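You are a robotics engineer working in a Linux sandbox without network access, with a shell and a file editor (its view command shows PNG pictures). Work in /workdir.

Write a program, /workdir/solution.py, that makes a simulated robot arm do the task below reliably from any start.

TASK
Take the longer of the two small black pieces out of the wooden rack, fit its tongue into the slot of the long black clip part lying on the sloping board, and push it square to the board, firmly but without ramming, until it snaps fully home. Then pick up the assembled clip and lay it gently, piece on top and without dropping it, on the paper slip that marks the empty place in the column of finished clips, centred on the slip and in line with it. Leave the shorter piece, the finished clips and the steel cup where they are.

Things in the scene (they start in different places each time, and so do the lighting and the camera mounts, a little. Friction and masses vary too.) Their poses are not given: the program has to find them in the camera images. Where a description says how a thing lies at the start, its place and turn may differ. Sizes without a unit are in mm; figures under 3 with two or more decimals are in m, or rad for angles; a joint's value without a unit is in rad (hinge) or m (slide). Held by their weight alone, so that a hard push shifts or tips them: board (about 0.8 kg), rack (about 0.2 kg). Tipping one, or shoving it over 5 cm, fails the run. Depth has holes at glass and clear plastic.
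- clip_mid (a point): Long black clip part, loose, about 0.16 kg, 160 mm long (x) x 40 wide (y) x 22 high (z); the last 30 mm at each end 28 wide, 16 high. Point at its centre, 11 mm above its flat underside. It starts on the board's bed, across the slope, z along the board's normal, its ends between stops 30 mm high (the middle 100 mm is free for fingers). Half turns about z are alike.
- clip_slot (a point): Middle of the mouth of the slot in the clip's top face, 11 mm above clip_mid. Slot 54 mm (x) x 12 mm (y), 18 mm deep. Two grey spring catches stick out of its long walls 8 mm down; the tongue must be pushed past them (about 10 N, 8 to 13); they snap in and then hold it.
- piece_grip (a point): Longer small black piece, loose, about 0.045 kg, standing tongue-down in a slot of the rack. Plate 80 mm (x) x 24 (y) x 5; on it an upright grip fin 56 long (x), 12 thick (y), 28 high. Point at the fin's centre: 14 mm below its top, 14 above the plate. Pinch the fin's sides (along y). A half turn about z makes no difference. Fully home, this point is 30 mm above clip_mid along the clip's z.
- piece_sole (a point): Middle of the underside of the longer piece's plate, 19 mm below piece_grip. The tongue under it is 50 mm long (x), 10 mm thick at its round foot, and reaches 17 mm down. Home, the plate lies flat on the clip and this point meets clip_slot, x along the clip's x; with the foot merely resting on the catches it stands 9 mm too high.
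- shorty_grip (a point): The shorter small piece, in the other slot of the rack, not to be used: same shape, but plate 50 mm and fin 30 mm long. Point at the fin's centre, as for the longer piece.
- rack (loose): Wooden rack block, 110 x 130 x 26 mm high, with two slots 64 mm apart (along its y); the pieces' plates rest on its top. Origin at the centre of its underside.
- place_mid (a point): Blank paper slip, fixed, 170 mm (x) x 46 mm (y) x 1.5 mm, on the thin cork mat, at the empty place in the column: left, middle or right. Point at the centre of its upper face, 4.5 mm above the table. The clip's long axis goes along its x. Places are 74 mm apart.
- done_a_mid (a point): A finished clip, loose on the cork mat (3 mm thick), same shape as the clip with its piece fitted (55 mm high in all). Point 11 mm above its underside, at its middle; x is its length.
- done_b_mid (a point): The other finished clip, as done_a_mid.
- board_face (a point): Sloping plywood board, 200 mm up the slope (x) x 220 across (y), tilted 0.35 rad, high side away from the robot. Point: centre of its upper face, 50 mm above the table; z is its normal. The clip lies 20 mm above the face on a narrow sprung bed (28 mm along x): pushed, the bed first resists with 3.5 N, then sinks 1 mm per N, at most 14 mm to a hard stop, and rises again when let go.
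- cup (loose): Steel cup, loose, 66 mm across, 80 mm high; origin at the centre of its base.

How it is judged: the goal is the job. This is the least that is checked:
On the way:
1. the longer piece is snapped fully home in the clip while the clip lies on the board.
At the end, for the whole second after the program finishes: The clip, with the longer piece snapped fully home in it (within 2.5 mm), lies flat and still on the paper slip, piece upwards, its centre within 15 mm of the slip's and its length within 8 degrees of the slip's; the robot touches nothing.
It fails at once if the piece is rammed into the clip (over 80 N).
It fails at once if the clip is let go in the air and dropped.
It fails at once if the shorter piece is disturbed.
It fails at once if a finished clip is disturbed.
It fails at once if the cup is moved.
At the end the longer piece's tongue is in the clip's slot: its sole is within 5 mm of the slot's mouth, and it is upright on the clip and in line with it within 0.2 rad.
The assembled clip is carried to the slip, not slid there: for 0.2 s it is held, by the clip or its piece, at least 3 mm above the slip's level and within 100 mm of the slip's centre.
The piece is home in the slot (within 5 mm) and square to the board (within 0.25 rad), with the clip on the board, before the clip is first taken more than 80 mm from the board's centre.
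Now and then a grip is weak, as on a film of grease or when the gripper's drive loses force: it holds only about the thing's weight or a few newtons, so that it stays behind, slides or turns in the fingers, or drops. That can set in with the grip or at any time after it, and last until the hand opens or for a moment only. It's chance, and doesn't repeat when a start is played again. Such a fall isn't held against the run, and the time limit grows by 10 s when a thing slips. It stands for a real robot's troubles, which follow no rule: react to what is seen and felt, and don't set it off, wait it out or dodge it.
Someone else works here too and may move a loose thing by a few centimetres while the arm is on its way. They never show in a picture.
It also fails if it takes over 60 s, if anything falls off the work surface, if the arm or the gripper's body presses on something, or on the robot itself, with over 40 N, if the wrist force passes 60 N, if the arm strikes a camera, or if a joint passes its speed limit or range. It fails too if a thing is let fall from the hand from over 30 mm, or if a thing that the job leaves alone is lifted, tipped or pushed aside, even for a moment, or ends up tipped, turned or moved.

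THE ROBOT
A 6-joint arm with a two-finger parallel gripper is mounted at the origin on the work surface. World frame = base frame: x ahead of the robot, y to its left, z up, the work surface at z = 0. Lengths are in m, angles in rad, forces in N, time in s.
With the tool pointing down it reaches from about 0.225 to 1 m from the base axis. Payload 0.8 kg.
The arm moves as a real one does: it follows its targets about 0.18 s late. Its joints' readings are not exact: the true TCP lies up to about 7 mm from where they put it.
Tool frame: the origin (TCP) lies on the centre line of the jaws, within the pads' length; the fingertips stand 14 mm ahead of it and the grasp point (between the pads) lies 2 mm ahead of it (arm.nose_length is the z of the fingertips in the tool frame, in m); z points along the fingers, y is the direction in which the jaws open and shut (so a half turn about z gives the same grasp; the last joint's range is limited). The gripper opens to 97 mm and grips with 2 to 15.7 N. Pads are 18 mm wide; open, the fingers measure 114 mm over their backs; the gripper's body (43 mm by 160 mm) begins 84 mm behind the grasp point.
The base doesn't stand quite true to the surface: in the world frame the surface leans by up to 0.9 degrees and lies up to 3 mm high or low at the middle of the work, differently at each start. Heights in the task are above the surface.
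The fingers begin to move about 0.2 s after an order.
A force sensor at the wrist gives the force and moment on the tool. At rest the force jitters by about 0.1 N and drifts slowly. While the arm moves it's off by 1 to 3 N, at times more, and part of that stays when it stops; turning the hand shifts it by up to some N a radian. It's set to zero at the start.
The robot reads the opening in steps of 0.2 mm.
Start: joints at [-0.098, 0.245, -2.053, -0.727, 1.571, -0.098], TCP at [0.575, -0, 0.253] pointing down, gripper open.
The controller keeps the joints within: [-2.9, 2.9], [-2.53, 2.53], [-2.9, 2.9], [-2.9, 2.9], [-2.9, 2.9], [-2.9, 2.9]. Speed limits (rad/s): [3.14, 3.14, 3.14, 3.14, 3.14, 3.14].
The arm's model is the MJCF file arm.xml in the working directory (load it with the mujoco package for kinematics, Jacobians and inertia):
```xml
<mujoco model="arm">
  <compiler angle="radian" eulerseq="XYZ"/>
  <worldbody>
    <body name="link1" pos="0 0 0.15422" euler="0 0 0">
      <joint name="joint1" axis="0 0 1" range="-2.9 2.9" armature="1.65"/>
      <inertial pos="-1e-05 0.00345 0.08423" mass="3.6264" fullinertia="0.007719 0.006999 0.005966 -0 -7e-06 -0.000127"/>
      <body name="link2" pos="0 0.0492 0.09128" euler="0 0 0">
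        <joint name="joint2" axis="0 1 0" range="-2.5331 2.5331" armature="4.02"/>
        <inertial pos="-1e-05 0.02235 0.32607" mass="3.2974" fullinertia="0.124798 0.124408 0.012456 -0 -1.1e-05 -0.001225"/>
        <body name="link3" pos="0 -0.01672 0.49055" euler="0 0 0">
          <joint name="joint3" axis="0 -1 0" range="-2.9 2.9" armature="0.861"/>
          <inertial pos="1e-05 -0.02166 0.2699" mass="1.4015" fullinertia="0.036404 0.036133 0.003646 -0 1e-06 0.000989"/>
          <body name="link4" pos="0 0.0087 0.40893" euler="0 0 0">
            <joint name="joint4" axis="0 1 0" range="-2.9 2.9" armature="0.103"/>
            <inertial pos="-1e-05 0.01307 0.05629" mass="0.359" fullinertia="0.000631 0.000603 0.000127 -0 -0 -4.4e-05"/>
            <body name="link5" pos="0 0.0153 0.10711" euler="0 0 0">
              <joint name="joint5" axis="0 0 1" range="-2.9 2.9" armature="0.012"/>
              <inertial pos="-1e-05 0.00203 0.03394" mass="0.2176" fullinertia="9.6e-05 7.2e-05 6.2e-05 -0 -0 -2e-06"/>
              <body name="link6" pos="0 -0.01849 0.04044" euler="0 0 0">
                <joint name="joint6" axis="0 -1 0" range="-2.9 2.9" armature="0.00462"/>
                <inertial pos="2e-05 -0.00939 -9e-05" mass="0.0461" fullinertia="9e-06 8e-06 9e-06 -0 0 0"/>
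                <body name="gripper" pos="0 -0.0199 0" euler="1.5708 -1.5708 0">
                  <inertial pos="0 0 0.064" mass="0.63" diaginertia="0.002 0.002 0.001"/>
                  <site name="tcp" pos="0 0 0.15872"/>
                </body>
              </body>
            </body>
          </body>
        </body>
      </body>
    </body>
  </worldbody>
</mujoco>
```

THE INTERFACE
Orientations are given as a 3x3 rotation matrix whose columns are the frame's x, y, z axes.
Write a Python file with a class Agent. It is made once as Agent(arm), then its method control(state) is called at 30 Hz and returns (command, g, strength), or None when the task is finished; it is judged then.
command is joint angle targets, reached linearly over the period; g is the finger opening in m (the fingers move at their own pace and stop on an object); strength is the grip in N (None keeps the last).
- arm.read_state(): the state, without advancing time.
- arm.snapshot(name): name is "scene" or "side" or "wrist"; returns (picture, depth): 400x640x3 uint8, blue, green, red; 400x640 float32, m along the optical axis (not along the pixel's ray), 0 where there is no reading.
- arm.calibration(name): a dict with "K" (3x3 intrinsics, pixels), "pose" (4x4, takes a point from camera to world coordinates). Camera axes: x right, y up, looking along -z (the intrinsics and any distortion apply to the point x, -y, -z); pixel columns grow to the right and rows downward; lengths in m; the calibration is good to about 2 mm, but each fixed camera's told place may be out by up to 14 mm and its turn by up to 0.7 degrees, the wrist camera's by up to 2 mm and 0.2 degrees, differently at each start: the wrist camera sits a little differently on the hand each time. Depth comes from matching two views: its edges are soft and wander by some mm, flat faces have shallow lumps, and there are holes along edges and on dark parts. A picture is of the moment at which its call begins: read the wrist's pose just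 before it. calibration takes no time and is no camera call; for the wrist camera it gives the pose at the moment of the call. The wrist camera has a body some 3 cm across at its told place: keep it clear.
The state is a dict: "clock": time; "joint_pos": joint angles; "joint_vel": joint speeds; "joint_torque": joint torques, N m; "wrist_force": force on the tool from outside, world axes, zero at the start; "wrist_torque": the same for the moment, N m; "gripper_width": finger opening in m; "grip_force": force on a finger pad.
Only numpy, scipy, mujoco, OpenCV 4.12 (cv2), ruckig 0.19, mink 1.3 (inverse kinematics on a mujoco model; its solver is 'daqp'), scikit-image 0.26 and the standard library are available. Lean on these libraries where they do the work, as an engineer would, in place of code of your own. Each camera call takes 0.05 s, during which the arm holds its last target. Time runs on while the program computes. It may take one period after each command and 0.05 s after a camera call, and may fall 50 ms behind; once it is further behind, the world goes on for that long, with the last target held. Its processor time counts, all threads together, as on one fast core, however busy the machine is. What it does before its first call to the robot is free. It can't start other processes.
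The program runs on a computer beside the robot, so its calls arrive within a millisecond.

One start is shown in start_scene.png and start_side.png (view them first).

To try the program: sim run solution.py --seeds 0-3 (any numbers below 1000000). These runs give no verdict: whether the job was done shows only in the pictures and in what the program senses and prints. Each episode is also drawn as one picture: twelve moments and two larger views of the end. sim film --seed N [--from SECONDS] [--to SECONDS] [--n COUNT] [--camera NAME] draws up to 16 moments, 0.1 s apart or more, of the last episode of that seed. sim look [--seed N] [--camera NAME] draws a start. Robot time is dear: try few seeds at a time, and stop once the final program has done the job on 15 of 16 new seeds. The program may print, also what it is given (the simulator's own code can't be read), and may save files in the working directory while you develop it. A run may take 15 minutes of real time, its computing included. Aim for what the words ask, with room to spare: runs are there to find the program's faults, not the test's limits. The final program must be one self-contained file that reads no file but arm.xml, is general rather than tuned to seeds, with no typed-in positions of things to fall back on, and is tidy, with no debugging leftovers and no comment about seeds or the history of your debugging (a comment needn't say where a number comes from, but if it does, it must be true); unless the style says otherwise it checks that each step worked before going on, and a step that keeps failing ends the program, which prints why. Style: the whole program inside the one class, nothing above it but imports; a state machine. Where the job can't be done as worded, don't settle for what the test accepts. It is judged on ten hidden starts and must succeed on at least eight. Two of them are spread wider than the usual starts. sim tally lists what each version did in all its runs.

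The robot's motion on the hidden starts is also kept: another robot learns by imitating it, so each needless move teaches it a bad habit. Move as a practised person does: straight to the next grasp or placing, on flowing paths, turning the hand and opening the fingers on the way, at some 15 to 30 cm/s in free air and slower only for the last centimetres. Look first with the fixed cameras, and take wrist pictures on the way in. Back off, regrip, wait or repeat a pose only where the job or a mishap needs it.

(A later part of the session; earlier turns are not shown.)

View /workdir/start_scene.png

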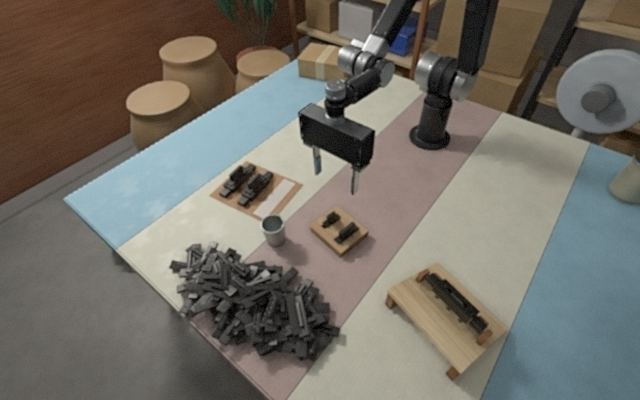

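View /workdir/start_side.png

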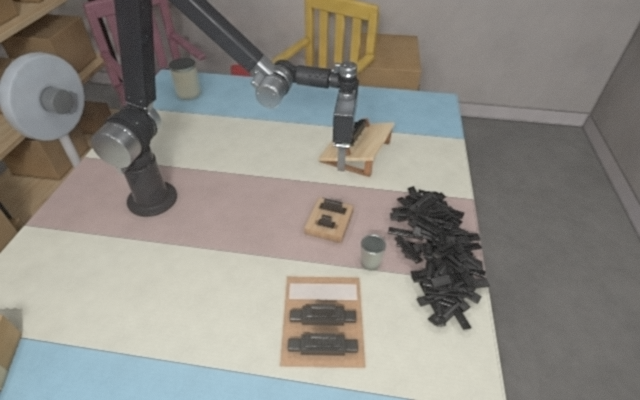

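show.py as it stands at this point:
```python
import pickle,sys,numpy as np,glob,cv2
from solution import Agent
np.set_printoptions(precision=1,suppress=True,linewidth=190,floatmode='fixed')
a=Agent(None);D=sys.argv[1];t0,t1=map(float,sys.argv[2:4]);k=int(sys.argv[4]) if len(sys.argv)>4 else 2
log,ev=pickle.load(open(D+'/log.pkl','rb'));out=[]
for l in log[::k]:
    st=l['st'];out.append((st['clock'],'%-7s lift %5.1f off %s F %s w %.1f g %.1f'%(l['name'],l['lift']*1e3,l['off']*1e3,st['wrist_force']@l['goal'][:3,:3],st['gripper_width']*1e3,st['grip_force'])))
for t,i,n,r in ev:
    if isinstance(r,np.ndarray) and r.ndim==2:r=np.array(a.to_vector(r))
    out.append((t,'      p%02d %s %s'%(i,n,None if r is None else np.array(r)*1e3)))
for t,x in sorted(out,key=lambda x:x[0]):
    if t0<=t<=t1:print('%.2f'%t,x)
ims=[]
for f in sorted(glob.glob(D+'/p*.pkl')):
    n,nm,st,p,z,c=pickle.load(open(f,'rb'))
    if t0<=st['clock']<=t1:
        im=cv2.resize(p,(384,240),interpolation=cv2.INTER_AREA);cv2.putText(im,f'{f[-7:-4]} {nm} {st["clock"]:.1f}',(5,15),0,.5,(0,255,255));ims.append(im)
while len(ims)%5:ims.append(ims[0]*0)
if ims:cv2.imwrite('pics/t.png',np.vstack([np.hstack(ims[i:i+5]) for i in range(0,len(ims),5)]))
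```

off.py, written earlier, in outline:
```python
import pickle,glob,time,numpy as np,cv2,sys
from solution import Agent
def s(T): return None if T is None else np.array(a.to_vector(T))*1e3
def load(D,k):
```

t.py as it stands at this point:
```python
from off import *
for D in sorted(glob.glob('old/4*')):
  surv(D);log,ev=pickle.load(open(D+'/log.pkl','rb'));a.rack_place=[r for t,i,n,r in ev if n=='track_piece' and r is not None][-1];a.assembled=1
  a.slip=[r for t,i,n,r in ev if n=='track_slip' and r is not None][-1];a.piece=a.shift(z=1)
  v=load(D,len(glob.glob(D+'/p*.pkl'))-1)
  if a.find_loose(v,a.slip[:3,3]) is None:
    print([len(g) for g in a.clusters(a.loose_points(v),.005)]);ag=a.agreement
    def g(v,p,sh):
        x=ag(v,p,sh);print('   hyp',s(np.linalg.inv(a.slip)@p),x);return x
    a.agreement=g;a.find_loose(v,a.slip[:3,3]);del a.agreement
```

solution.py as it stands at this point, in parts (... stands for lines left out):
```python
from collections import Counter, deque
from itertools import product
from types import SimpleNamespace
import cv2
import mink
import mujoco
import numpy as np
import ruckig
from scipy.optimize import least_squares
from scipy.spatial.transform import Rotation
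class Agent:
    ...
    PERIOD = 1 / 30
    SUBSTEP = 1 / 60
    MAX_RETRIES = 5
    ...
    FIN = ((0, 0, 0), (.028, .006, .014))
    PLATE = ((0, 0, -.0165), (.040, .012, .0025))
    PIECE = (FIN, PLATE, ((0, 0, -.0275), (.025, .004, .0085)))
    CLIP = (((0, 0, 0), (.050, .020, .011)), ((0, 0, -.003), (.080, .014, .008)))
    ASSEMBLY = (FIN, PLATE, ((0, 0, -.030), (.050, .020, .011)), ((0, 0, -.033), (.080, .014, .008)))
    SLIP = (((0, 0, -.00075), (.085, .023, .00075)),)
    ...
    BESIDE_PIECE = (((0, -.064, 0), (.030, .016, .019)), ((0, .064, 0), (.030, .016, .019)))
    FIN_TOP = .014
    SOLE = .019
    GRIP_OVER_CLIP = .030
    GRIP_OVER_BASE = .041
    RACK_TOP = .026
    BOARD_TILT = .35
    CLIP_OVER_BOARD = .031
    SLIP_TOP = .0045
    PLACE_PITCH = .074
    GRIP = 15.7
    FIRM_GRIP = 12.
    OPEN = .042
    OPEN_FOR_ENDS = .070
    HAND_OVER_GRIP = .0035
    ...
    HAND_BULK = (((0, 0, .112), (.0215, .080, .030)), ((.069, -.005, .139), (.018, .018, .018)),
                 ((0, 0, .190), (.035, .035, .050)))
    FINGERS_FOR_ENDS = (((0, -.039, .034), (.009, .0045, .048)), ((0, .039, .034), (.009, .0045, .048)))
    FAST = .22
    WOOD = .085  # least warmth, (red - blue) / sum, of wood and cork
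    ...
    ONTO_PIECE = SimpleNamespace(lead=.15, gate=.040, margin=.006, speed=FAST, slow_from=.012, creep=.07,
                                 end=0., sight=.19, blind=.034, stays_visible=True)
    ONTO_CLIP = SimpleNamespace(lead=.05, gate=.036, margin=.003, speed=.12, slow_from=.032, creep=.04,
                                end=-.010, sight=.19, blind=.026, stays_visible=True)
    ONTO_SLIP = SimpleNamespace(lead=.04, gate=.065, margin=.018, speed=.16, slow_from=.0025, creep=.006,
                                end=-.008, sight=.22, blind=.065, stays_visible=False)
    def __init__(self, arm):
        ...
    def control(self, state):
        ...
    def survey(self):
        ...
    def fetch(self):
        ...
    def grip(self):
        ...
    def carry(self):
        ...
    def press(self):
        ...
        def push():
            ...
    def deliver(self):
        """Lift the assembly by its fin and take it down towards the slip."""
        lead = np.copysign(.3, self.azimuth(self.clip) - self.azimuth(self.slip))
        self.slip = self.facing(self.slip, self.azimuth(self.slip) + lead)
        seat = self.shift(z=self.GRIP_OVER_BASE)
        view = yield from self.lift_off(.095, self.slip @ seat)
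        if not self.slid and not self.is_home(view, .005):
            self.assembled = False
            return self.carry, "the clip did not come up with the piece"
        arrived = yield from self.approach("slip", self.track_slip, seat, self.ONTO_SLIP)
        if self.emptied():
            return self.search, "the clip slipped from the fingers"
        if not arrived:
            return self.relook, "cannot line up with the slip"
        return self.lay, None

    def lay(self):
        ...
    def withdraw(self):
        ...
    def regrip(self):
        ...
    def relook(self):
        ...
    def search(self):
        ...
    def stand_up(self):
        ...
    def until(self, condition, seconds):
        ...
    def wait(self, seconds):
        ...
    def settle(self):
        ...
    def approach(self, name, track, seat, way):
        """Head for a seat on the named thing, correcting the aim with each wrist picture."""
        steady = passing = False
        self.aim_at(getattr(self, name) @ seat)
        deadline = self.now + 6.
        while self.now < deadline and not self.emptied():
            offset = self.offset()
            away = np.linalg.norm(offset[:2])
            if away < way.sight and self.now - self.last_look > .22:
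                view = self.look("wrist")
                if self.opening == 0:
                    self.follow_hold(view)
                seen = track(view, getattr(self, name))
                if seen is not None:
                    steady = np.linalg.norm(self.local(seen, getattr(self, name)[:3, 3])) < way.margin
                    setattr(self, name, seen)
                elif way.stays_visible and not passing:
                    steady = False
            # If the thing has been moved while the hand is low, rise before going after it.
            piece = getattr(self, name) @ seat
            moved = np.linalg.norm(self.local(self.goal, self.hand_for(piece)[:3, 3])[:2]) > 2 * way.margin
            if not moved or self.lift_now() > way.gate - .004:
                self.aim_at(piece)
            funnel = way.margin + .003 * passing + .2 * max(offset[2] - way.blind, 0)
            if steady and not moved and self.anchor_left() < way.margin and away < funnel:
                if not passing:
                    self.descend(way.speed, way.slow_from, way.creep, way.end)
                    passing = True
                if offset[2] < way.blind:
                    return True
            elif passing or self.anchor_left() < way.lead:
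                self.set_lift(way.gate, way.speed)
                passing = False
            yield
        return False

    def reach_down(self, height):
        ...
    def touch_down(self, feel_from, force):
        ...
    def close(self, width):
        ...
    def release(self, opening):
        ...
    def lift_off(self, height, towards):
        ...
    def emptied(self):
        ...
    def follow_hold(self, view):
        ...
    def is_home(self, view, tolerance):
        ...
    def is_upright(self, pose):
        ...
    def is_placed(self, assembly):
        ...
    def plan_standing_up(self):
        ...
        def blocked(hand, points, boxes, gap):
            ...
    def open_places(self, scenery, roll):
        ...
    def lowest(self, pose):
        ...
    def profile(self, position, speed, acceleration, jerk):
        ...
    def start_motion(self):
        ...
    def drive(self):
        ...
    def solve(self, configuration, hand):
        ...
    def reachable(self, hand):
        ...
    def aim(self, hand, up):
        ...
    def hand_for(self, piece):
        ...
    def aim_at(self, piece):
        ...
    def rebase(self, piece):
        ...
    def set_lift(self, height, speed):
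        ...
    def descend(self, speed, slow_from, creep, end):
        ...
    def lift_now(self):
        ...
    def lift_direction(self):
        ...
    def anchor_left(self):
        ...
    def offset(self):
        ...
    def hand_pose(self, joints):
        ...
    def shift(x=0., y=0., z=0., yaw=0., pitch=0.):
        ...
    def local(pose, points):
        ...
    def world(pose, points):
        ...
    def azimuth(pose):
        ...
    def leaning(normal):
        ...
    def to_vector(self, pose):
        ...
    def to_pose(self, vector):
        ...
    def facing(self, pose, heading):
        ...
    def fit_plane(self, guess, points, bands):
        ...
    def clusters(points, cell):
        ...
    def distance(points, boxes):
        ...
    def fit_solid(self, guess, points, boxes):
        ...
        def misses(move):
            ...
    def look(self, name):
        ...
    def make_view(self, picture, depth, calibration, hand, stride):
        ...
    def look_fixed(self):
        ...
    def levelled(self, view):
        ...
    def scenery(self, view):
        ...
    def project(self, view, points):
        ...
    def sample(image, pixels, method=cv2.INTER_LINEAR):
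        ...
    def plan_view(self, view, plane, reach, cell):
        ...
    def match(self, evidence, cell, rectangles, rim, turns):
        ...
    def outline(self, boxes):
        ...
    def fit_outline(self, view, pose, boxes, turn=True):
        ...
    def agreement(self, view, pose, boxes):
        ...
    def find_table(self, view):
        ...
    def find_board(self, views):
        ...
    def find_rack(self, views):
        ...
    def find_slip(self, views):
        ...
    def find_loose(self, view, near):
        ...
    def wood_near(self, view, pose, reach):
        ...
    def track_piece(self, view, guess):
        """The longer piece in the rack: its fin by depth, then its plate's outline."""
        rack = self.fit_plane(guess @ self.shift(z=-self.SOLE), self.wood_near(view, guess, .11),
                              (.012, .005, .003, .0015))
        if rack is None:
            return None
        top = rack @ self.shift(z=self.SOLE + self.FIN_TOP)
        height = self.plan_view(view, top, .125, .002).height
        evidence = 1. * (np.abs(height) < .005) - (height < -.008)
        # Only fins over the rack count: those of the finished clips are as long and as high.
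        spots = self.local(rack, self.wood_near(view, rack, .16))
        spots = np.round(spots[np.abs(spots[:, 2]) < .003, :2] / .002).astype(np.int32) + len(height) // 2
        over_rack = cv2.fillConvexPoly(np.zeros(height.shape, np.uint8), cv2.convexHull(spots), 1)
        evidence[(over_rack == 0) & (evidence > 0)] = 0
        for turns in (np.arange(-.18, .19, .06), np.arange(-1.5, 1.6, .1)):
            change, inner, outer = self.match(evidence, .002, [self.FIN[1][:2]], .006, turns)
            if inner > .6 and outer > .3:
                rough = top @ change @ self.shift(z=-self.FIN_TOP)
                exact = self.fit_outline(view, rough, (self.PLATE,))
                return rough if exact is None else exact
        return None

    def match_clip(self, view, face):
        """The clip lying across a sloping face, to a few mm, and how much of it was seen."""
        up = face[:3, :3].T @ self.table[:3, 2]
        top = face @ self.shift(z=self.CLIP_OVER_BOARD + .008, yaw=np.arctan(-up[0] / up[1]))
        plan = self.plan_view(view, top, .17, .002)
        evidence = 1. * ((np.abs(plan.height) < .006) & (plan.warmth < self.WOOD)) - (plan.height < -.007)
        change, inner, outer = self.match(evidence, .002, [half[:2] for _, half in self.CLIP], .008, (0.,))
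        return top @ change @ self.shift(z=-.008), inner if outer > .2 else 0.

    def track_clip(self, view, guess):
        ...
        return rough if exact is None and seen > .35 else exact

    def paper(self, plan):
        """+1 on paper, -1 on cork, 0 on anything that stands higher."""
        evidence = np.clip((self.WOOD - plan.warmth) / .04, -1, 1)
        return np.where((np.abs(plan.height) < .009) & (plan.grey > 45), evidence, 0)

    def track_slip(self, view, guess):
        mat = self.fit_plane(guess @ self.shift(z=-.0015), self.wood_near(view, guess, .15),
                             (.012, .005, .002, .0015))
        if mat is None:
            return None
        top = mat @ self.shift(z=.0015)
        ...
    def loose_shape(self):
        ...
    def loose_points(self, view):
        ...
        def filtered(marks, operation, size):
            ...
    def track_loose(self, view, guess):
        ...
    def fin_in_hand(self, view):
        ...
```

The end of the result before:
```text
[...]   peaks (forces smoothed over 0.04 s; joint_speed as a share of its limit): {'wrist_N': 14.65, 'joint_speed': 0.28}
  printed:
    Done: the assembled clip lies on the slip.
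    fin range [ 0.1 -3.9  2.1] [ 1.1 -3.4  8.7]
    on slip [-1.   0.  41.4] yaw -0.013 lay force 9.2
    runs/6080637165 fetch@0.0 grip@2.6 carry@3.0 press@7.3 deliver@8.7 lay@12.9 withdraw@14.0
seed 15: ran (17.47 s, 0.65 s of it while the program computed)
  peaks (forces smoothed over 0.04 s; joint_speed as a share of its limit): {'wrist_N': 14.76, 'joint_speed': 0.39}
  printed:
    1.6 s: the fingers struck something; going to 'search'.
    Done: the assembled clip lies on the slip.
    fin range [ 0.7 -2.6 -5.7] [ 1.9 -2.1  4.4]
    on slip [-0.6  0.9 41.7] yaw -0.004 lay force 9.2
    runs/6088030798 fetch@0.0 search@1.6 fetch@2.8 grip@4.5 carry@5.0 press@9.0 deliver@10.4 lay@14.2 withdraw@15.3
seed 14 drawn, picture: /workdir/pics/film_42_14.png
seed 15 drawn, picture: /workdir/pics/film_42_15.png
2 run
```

```bash
cd /workdir; python show.py runs/6088030798 0.8 2.2 2 | cut -c1-110;  python show.py runs/6080637165 0.8 2.7 3 | cut -c1-110; python show.py runs/6080637165 5 7.5 4 | cut -c1-110 | grep -v fin_in
```

```text
0.82       p05 track_piece [633.3 -90.2  39.7 485.1  10.6  11.2]
0.90 fetch   lift 110.9 off [-31.7  47.8 158.5] F [ 0.8 -1.0 -0.0] w 44.4 g 0.0
0.97 fetch   lift  96.3 off [-25.8  36.7 145.8] F [-0.5  0.6 -0.5] w 42.6 g 0.0
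1.03 fetch   lift  81.6 off [-18.5  25.3 131.8] F [ 0.6 -1.6  0.0] w 42.1 g 0.0
1.07       p06 track_piece [632.7 -89.9  40.4 463.0  10.8  11.7]
1.15 fetch   lift  58.1 off [ -8.3  10.4 104.4] F [ 0.2  1.7 -0.0] w 42.0 g 0.0
1.22 fetch   lift  47.1 off [-5.1  6.1 91.3] F [-0.3  0.1  0.2] w 42.0 g 0.0
1.28 fetch   lift  36.2 off [-2.7  3.7 77.7] F [-0.1  0.3 -0.2] w 42.0 g 0.0
1.32       p07 track_piece None
1.40 fetch   lift  20.3 off [ 0.4  1.8 56.2] F [-0.5 -0.6 -1.1] w 42.0 g 0.0
1.47 fetch   lift  14.6 off [ 1.8  1.4 47.1] F [-1.2  0.1  0.3] w 42.0 g 0.0
1.53 fetch   lift   9.8 off [ 3.2  1.0 37.9] F [ 0.9 -0.4  0.3] w 42.0 g 0.0
1.57       p08 track_piece None
1.65 search  lift   3.3 off [ 3.2  1.1 23.1] F [-3.7 -1.0 12.3] w 42.0 g 9.0
1.72 search  lift   2.1 off [ 2.3  0.8 16.8] F [0.3 0.2 0.7] w 42.0 g 0.0
1.78 search  lift   4.3 off [ 1.5  0.5 11.1] F [0.5 0.4 0.9] w 42.0 g 0.1
1.85 search  lift  10.0 off [0.7 0.3 6.8] F [-0.3 -0.2 -0.1] w 42.0 g 0.1
1.92 search  lift  19.3 off [0.2 0.2 5.2] F [-0.6  0.3 -0.5] w 42.0 g 0.0
1.98 search  lift  31.8 off [-0.0  0.1  5.1] F [-0.4  0.1  0.3] w 42.0 g 0.0
2.05 search  lift  46.2 off [-1.4  0.3  7.3] F [-0.4  0.3 -0.1] w 42.0 g 0.0
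2.12 search  lift  60.8 off [-2.1  0.4 15.4] F [-2.2  0.5 -0.9] w 42.0 g 0.0
2.18 search  lift  75.5 off [21.0 12.8 27.1] F [-0.6  1.1 -0.5] w 42.0 g 0.0
0.82       p05 track_piece [ 574.1 -148.2   43.4 -250.0   -4.7    0.7]
0.93 fetch   lift  99.4 off [  1.7  94.3 149.9] F [ 0.2  1.8 -0.2] w 43.2 g 0.0
1.03 fetch   lift  77.4 off [  2.8  71.3 129.3] F [-0.3  1.2 -0.0] w 42.1 g 0.0
1.07       p06 track_piece None
1.18 fetch   lift  50.5 off [ 2.0 37.5 95.1] F [-0.6  0.5  0.5] w 42.0 g 0.0
1.28 fetch   lift  41.9 off [ 2.4 20.3 75.3] F [ 0.1 -0.4 -0.8] w 42.0 g 0.0
1.32       p07 track_piece [ 549.1 -119.9   44.0 -249.4   -2.6    1.4]
1.43 fetch   lift  40.0 off [ 25.9 -22.8  50.6] F [-0.3 -0.4  0.5] w 42.0 g 0.0
1.53 fetch   lift  40.0 off [ 25.0 -25.0  44.1] F [ 0.5 -0.5 -0.8] w 42.0 g 0.0
1.57       p08 track_piece [ 549.3 -119.5   44.1 -236.8   -3.7    1.9]
1.68 fetch   lift  40.0 off [ 17.6 -22.0  39.4] F [ 0.4 -0.0 -0.9] w 42.0 g 0.0
1.78 fetch   lift  40.0 off [  9.4 -14.2  36.2] F [ 0.9  0.5 -0.1] w 42.0 g 0.0
1.82       p09 track_piece [ 549.0 -119.2   44.1 -243.1   -3.5    0.7]
1.93 fetch   lift  39.7 off [ 1.4 -4.4 37.5] F [-0.6  0.2 -0.5] w 42.0 g 0.0
2.03 fetch   lift  35.4 off [ 0.6 -1.8 38.9] F [0.1 0.4 0.2] w 42.0 g 0.0
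2.07       p10 track_piece [ 548.7 -119.8   44.1 -257.9   -4.5    1.5]
2.18 fetch   lift  20.6 off [ 1.2 -0.2 39.6] F [-0.5  0.3 -0.3] w 42.0 g 0.0
2.28 fetch   lift  12.4 off [ 2.5 -0.4 36.1] F [-0.8  0.3  1.0] w 42.0 g 0.0
2.32       p11 track_piece [ 548.7 -119.8   44.2 -252.9   -4.6    1.2]
2.43 fetch   lift   2.4 off [ 0.6  0.1 19.8] F [-1.2  0.8 -0.6] w 42.0 g 0.0
2.53 fetch   lift   0.0 off [ 0.4  0.3 11.2] F [ 0.5  0.8 -0.4] w 42.0 g 0.0
2.63 grip    lift  -0.0 off [-0.0  0.4  4.2] F [ 0.1  0.2 -0.4] w 42.0 g 0.0
5.10 carry   lift  90.0 off [ -12.0 -187.3  108.0] F [ 2.6 -0.6 -0.5] w 11.9 g 15.7
5.10       p14 track_clip None
5.28 carry   lift  90.0 off [ -10.7 -147.4  103.6] F [-0.7 -1.0 -1.1] w 11.9 g 15.7
5.35       p15 track_clip [ 617.5  331.7   73.8 2206.5  199.2 -275.3]
5.47 carry   lift  89.7 off [-26.6 -61.3  99.0] F [-1.4 -1.6 -0.1] w 11.9 g 15.7
5.60 carry   lift  77.0 off [-25.9 -30.3  94.8] F [ 0.9 -0.8 -1.8] w 11.9 g 15.7
5.60       p16 track_clip [ 618.9  330.1   74.0 2212.0  196.6 -277.0]
5.78 carry   lift  61.0 off [-20.6  -0.9  84.4] F [-2.0  0.3  0.9] w 11.9 g 15.7
5.85       p17 track_clip [ 619.3  330.1   74.3 2214.0  195.1 -277.6]
5.97 carry   lift  40.6 off [-15.2   7.5  63.1] F [-0.6  0.4 -0.4] w 11.9 g 15.7
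6.10 carry   lift  36.0 off [ 12.7 -22.1  47.4] F [-0.1  1.2 -1.5] w 11.9 g 15.7
6.10       p18 track_clip [ 594.8  358.1   74.6 2218.1  194.8 -277.6]
6.28 carry   lift  36.0 off [ 17.5 -26.2  36.5] F [-0.3  0.4 -0.9] w 11.9 g 15.7
6.35       p19 track_clip [ 594.9  358.2   74.7 2217.0  194.4 -277.6]
6.47 carry   lift  36.0 off [ 17.5 -21.3  36.4] F [ 0.1  0.3 -0.4] w 11.9 g 15.7
6.60 carry   lift  36.0 off [12.1 -8.7 36.8] F [-0.2  0.3  0.1] w 11.9 g 15.7
6.60       p20 track_clip [ 594.6  358.0   74.7 2199.1  194.0 -278.0]
6.78 carry   lift  35.7 off [ 2.6 -0.7 35.5] F [-0.2  0.4 -1.8] w 11.9 g 15.7
6.85       p21 track_clip [ 594.5  358.8   74.8 2216.7  195.0 -277.9]
6.97 carry   lift  29.2 off [ 0.7 -0.8 35.2] F [-0.5  0.1 -0.8] w 11.9 g 15.7
7.10 carry   lift  21.9 off [ 0.2 -0.4 33.5] F [-0.6  0.2 -0.4] w 11.9 g 15.7
7.10       p22 track_clip [ 594.6  358.7   74.8 2214.2  194.2 -277.5]
7.28 press   lift  16.6 off [-3.1 -1.6 24.7] F [-0.0 -0.5 -0.4] w 11.9 g 15.7
7.42 press   lift  11.2 off [-2.1 -1.1 19.1] F [-0.2  0.1 -0.5] w 11.9 g 15.7
```

```bash
cd /workdir; cat > t.py <<'E'
from off import *
ims=[]
for D,ks in (('runs/6088030798',(7,8)),('runs/6080637165',(6,))):
  surv(D);log,ev=pickle.load(open(D+'/log.pkl','rb'));m=a.match
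  def mm(*x):
    r=m(*x);print(s(r[0]),r[1:]);return r
  a.match=mm
  for k in ks:
    G=[r for t,i,n,r in ev if n=='track_piece' and r is not None and i<k][-1];print(k,a.track_piece(load(D,k),G) is not None);ims.append(pickle.load(open(D+'/p%02d.pkl'%k,'rb'))[3])
  del a.match
cv2.imwrite('pics/t.png',np.hstack(ims))
E
python t.py
```

View /workdir/pics/t.png

```text
[-8. 34.  0. 60.  0.  0.] (np.float32(0.5088757), np.float32(0.7226891))
[-8. 34.  0.  0.  0.  0.] (np.float32(0.5088757), np.float32(0.7245763))
7 False
[-8. 34.  0. 60.  0.  0.] (np.float32(0.24852072), np.float32(0.5420168))
[-8. 34.  0.  0.  0.  0.] (np.float32(0.24852072), np.float32(0.5423729))
8 False
[0. 0. 0. 0. 0. 0.] (np.float32(0.42364532), np.float32(0.7699115))
[2. 0. 0. 0. 0. 0.] (np.float32(0.52071005), np.float32(0.6779661))
6 False
```

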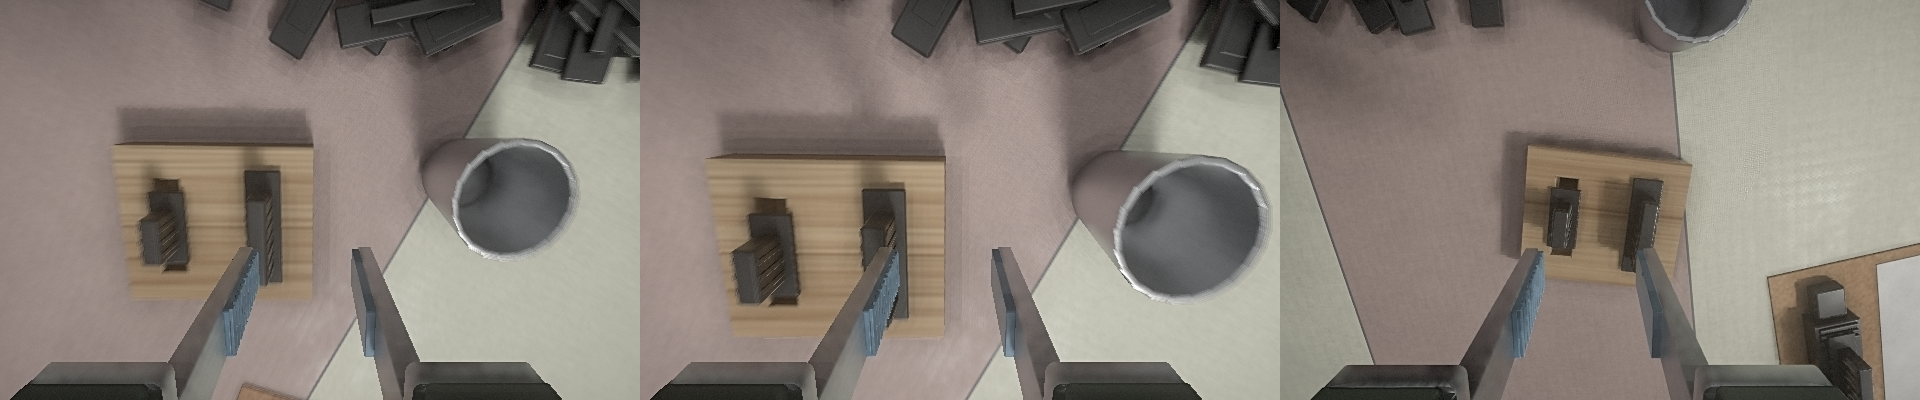

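```bash
cd /workdir; python - <<'E'
s=open('solution.py').read()
def rep(a,b):
    global s
    assert s.count(a)==1,a
    s=s.replace(a,b)
i=s.index("        for turns in (np.arange(-.18");j=s.index("    def match_clip")
s=s[:i]+'''        for turns in (np.arange(-.18, .19, .06), np.arange(-1.52, 1.6, .08)):
            change, inner, outer = self.match(evidence, .002, [self.FIN[1][:2]], .006, turns)
            if inner > .6:
                break
        # A finger may hide half of the fin; the shorter fin, in plain view, scores less than that.
        if inner < .3 or outer < .3:
            return None
        rough = top @ change @ self.shift(z=-self.FIN_TOP)
        exact = self.fit_outline(view, rough, (self.PLATE,))
        return rough if exact is None else exact

'''+s[j:]
rep('''                    setattr(self, name, seen)
                elif way.stays_visible and not passing:
                    steady = False
''','''                    setattr(self, name, seen)
                    misses = 0
                elif way.stays_visible:
                    steady, misses = False, misses + 1
''')
rep('''        steady = passing = False
''','''        steady = passing = False
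        misses = 0
''')
rep("while self.now < deadline and not self.emptied():","while self.now < deadline and misses < 7 and not self.emptied():")
open('solution.py','w').write(s)
E
cat > t.py <<'E'
from off import *
for D in sorted(glob.glob('old/*'))[:14]:
  surv(D);log,ev=pickle.load(open(D+'/log.pkl','rb'));k=[i for t,i,n,r in ev if n=='track_piece'][-1];P=[r for t,i,n,r in ev if n=='track_piece' and r is not None][-1]
  v=load(D,k);print([np.linalg.norm((a.track_piece(v,P@a.shift(y=y))-P)[:3,3]).round(3)*1e3 for y in(-.064,0,.064)],end=' ')
  # hide the long fin: the short one must not be taken for it
  u=a.project(v,P[:3,3])[0].astype(int);v.depth=v.depth.copy();v.depth[:,u[0]-40:u[0]+40]=0;print([a.track_piece(v,P@a.shift(y=y)) is None for y in(-.064,.064)])
E
python t.py; sim run shove.py --seeds 15,16
```

```text
[np.float64(0.0), np.float64(0.0), np.float64(0.0)] [True, True]
[np.float64(0.0), np.float64(0.0), np.float64(0.0)] [True, True]
[np.float64(0.0), np.float64(0.0), np.float64(0.0)] [True, True]
[np.float64(0.0), np.float64(0.0), np.float64(0.0)] [True, True]
[np.float64(0.0), np.float64(0.0), np.float64(0.0)] [True, True]
[np.float64(0.0), np.float64(0.0), np.float64(0.0)] [False, True]
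[np.float64(0.0), np.float64(0.0), np.float64(0.0)] [True, True]
[np.float64(0.0), np.float64(0.0), np.float64(0.0)] [True, True]
[np.float64(0.0), np.float64(0.0), np.float64(0.0)] [True, True]
[np.float64(1.0), np.float64(1.0), np.float64(1.0)] [True, True]
[np.float64(0.0), np.float64(0.0), np.float64(0.0)] [True, True]
[np.float64(0.0), np.float64(0.0), np.float64(0.0)] [True, True]
[np.float64(0.0), np.float64(0.0), np.float64(0.0)] [True, True]
[np.float64(0.0), np.float64(0.0), np.float64(0.0)] [True, True]
seed 15: ran (17.54 s, 0.11 s of it while the program computed)
  peaks (forces smoothed over 0.04 s; joint_speed as a share of its limit): {'wrist_N': 17.17, 'joint_speed': 0.39}
  printed:
    9.1 s: the grip is too weak to carry the clip; going to 'regrip'.
    Done: the assembled clip lies on the slip.
    fin range [-0.5 -4.4 -4.9] [ 0.7 -0.8  5.5]
    on slip [-0.7 -0.5 41.8] yaw -0.010 lay force 10.2
    runs/6164225774 fetch@0.0 grip@3.2 carry@3.6 press@7.5 regrip@9.1 grip@10.1 deliver@10.5 lay@14.4 withdraw@15.4
seed 16: ran (21.07 s, 0.22 s of it while the program computed)
  peaks (forces smoothed over 0.04 s; joint_speed as a share of its limit): {'wrist_N': 31.24, 'joint_speed': 0.45}
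  printed:
    15.1 s: cannot line up with the slip; going to 'relook'.
    Done: the assembled clip lies on the slip.
    fin range [ 0.3 -3.8 -2.7] [ 1.4 -3.3  4.5]
    on slip [-1.6  0.  41.5] yaw -0.008 lay force 12.9
    runs/6162573242 fetch@0.0 grip@3.1 carry@3.5 press@7.0 deliver@8.4 relook@15.1 deliver@16.6 lay@17.7 withdraw@18.9
seed 15 drawn, picture: /workdir/pics/film_44_15.png
seed 16 drawn, picture: /workdir/pics/film_44_16.png
2 run
```

```bash
cd /workdir; python - <<'E'
s=open('solution.py').read()
i=s.index("        # A finger may hide half");j=s.index("        exact = self.fit_outline(view, rough, (self.PLATE,))")
s=s[:i]+'''        rough = top @ change @ self.shift(z=-self.FIN_TOP)
        # Off to one side a finger may hide half of the fin; between the fingers it must show its length.
        centred = abs(self.local(view.hand, rough[:3, 3])[1]) < .012
        if inner < (.55 if centred else .3) or outer < .3:
            return None
'''+s[j:]
open('solution.py','w').write(s)
E
python show.py runs/6162573242 6.8 9 3 | cut -c1-110;python show.py runs/6162573242 9.5 13 12 | grep -v fin_in| cut -c1-110; cat > t.py <<'E'
from off import *
D='runs/6162573242';surv(D);log,ev=pickle.load(open(D+'/log.pkl','rb'));m=a.match;print(s(a.slip))
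def mm(*x):
    r=m(*x);print(s(r[0]),r[1:]);return r
a.match=mm
for t,k,n,r in [e for e in ev if e[2]=='track_slip'][:6]:print(k,s(a.track_slip(load(D,k),a.facing(a.slip,0))))
print(s([e for e in ev if e[2]=='track_slip' and e[3] is not None][-1][3]))
E
python t.py
```

View /workdir/pics/t.png

```text
6.83 carry   lift  23.9 off [ 1.0 -0.1 34.4] F [ 0.6  0.4 -0.0] w 11.9 g 15.7
6.87       p24 fin_in_hand [ 1.4 -3.7  1.7]
6.87       p24 track_clip [ 558.1  307.0   78.0 1832.0   71.8 -329.8]
6.98 carry   lift  17.9 off [-1.0 -0.5 28.6] F [ 0.8  0.7 -0.2] w 11.9 g 15.7
7.08 press   lift  13.9 off [-2.5 -0.8 23.3] F [ 0.2  1.0 -1.3] w 11.9 g 15.7
7.18 press   lift   9.9 off [-2.1 -0.2 18.5] F [ 0.2  0.7 -1.0] w 11.9 g 15.7
7.28 press   lift   5.9 off [-1.5  0.5 14.3] F [-0.2  0.1 -0.7] w 11.9 g 15.7
7.38 press   lift   1.9 off [-1.0  1.0 10.4] F [ 0.8  0.4 -0.5] w 11.9 g 15.7
7.48 press   lift  -2.1 off [-0.3  1.6  6.9] F [ 0.2 -0.7  3.7] w 11.9 g 15.7
7.58 press   lift  -6.1 off [-0.3  1.9  3.2] F [-0.5 -1.1  6.9] w 11.9 g 15.7
7.68 press   lift  -9.8 off [-0.1  2.0 -0.5] F [-1.2 -0.1  9.0] w 11.9 g 15.7
7.78 press   lift -11.2 off [-0.3  2.0 -4.4] F [-0.3  0.5  3.6] w 11.9 g 15.7
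7.88 press   lift -12.2 off [-0.3  1.9 -7.8] F [-0.3 -0.2  8.3] w 11.9 g 15.7
7.98 press   lift -13.2 off [-0.3  1.9 -9.6] F [-1.2 -0.5 10.0] w 11.9 g 15.7
8.08 press   lift -14.2 off [ -0.2   1.9 -10.6] F [-1.8 -0.4 10.8] w 11.9 g 15.7
8.18 press   lift -15.2 off [ -0.2   1.9 -11.6] F [-2.0 -0.9 12.1] w 11.9 g 15.7
8.28 press   lift -16.2 off [  0.1   2.1 -12.3] F [-1.4 -0.4 12.8] w 11.9 g 15.7
8.38 deliver lift -17.2 off [  0.6   2.2 -13.1] F [-1.1 -0.6 13.4] w 11.9 g 15.7
8.38       p25 fin_in_hand [ 0.5 -3.4  1.7]
8.38       p25 fin_in_hand [ 0.5 -3.4  1.7]
8.38       p25 is_home 1000.0
8.53 deliver lift -12.7 off [  0.8   2.3 -14.2] F [-1.7 -0.5 13.9] w 11.9 g 15.7
8.63 deliver lift  -0.4 off [  0.8   2.3 -14.3] F [-1.7 -0.3 14.2] w 11.9 g 15.7
8.73 deliver lift  19.1 off [  1.0   2.4 -12.6] F [-2.5 -0.4  9.9] w 11.9 g 15.7
8.83 deliver lift  41.0 off [ 1.5  2.2 -2.9] F [ 0.3  2.5 -0.3] w 11.9 g 15.7
8.93 deliver lift  62.8 off [168.1 568.1  74.5] F [ 1.0  0.5 -3.0] w 11.9 g 15.7
9.88 deliver lift  95.0 off [108.0 421.2 135.4] F [ 1.9 -0.7 -2.1] w 11.9 g 15.7
10.28 deliver lift  95.0 off [ 84.8 325.7 126.8] F [ 1.5 -0.1 -2.7] w 11.9 g 15.7
10.68 deliver lift  95.0 off [ 61.5 230.2 117.6] F [ 1.9 -0.2 -3.4] w 11.9 g 15.7
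10.78       p27 track_slip None
11.03       p28 track_slip None
11.18 deliver lift  95.0 off [ 29.2 116.6 106.7] F [-1.0  1.7 -2.5] w 11.9 g 15.7
11.28       p29 track_slip [ 359.2 -251.1    8.3 -129.6   -4.5   12.2]
11.53       p30 track_slip None
11.68 deliver lift  71.8 off [18.9 -0.4 95.0] F [-0.2 -0.1 -3.3] w 11.9 g 15.7
11.78       p31 track_slip None
12.03       p32 track_slip None
12.18 deliver lift  65.0 off [ 0.7 -2.2 65.9] F [-0.6  0.3 -2.3] w 11.9 g 15.7
12.28       p33 track_slip None
12.53       p34 track_slip None
12.68 deliver lift  65.0 off [-0.1 -0.4 65.1] F [-0.3 -0.1 -2.6] w 11.9 g 15.7
12.78       p35 track_slip None
[  375.  -265.    10. -3283.    -9.    12.]
[-16.  10.   0.   0.   0.   0.] (np.float32(0.35741895), np.float32(0.13946874))
27 None
[-16.  12.   0.   0.   0.   0.] (np.float32(0.78068054), np.float32(0.23651342))
28 None
[-16.  12.   0.  40.   0.   0.] (np.float32(0.91251075), np.float32(0.29773647))
29 [ 359. -251.    8. -130.   -5.   12.]
[-16.  10.   0.   0.   0.   0.] (np.float32(0.26920396), np.float32(0.32008225))
30 None
[-16.  22.   0. -40.   0.   0.] (np.float32(-0.049503528), np.float32(0.38647905))
31 None
[-16.  20.   0. -80.   0.   0.] (np.float32(-0.012179507), np.float32(0.41325757))
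32 None
[ 359. -250.    8. -128.   -3.   12.]
```

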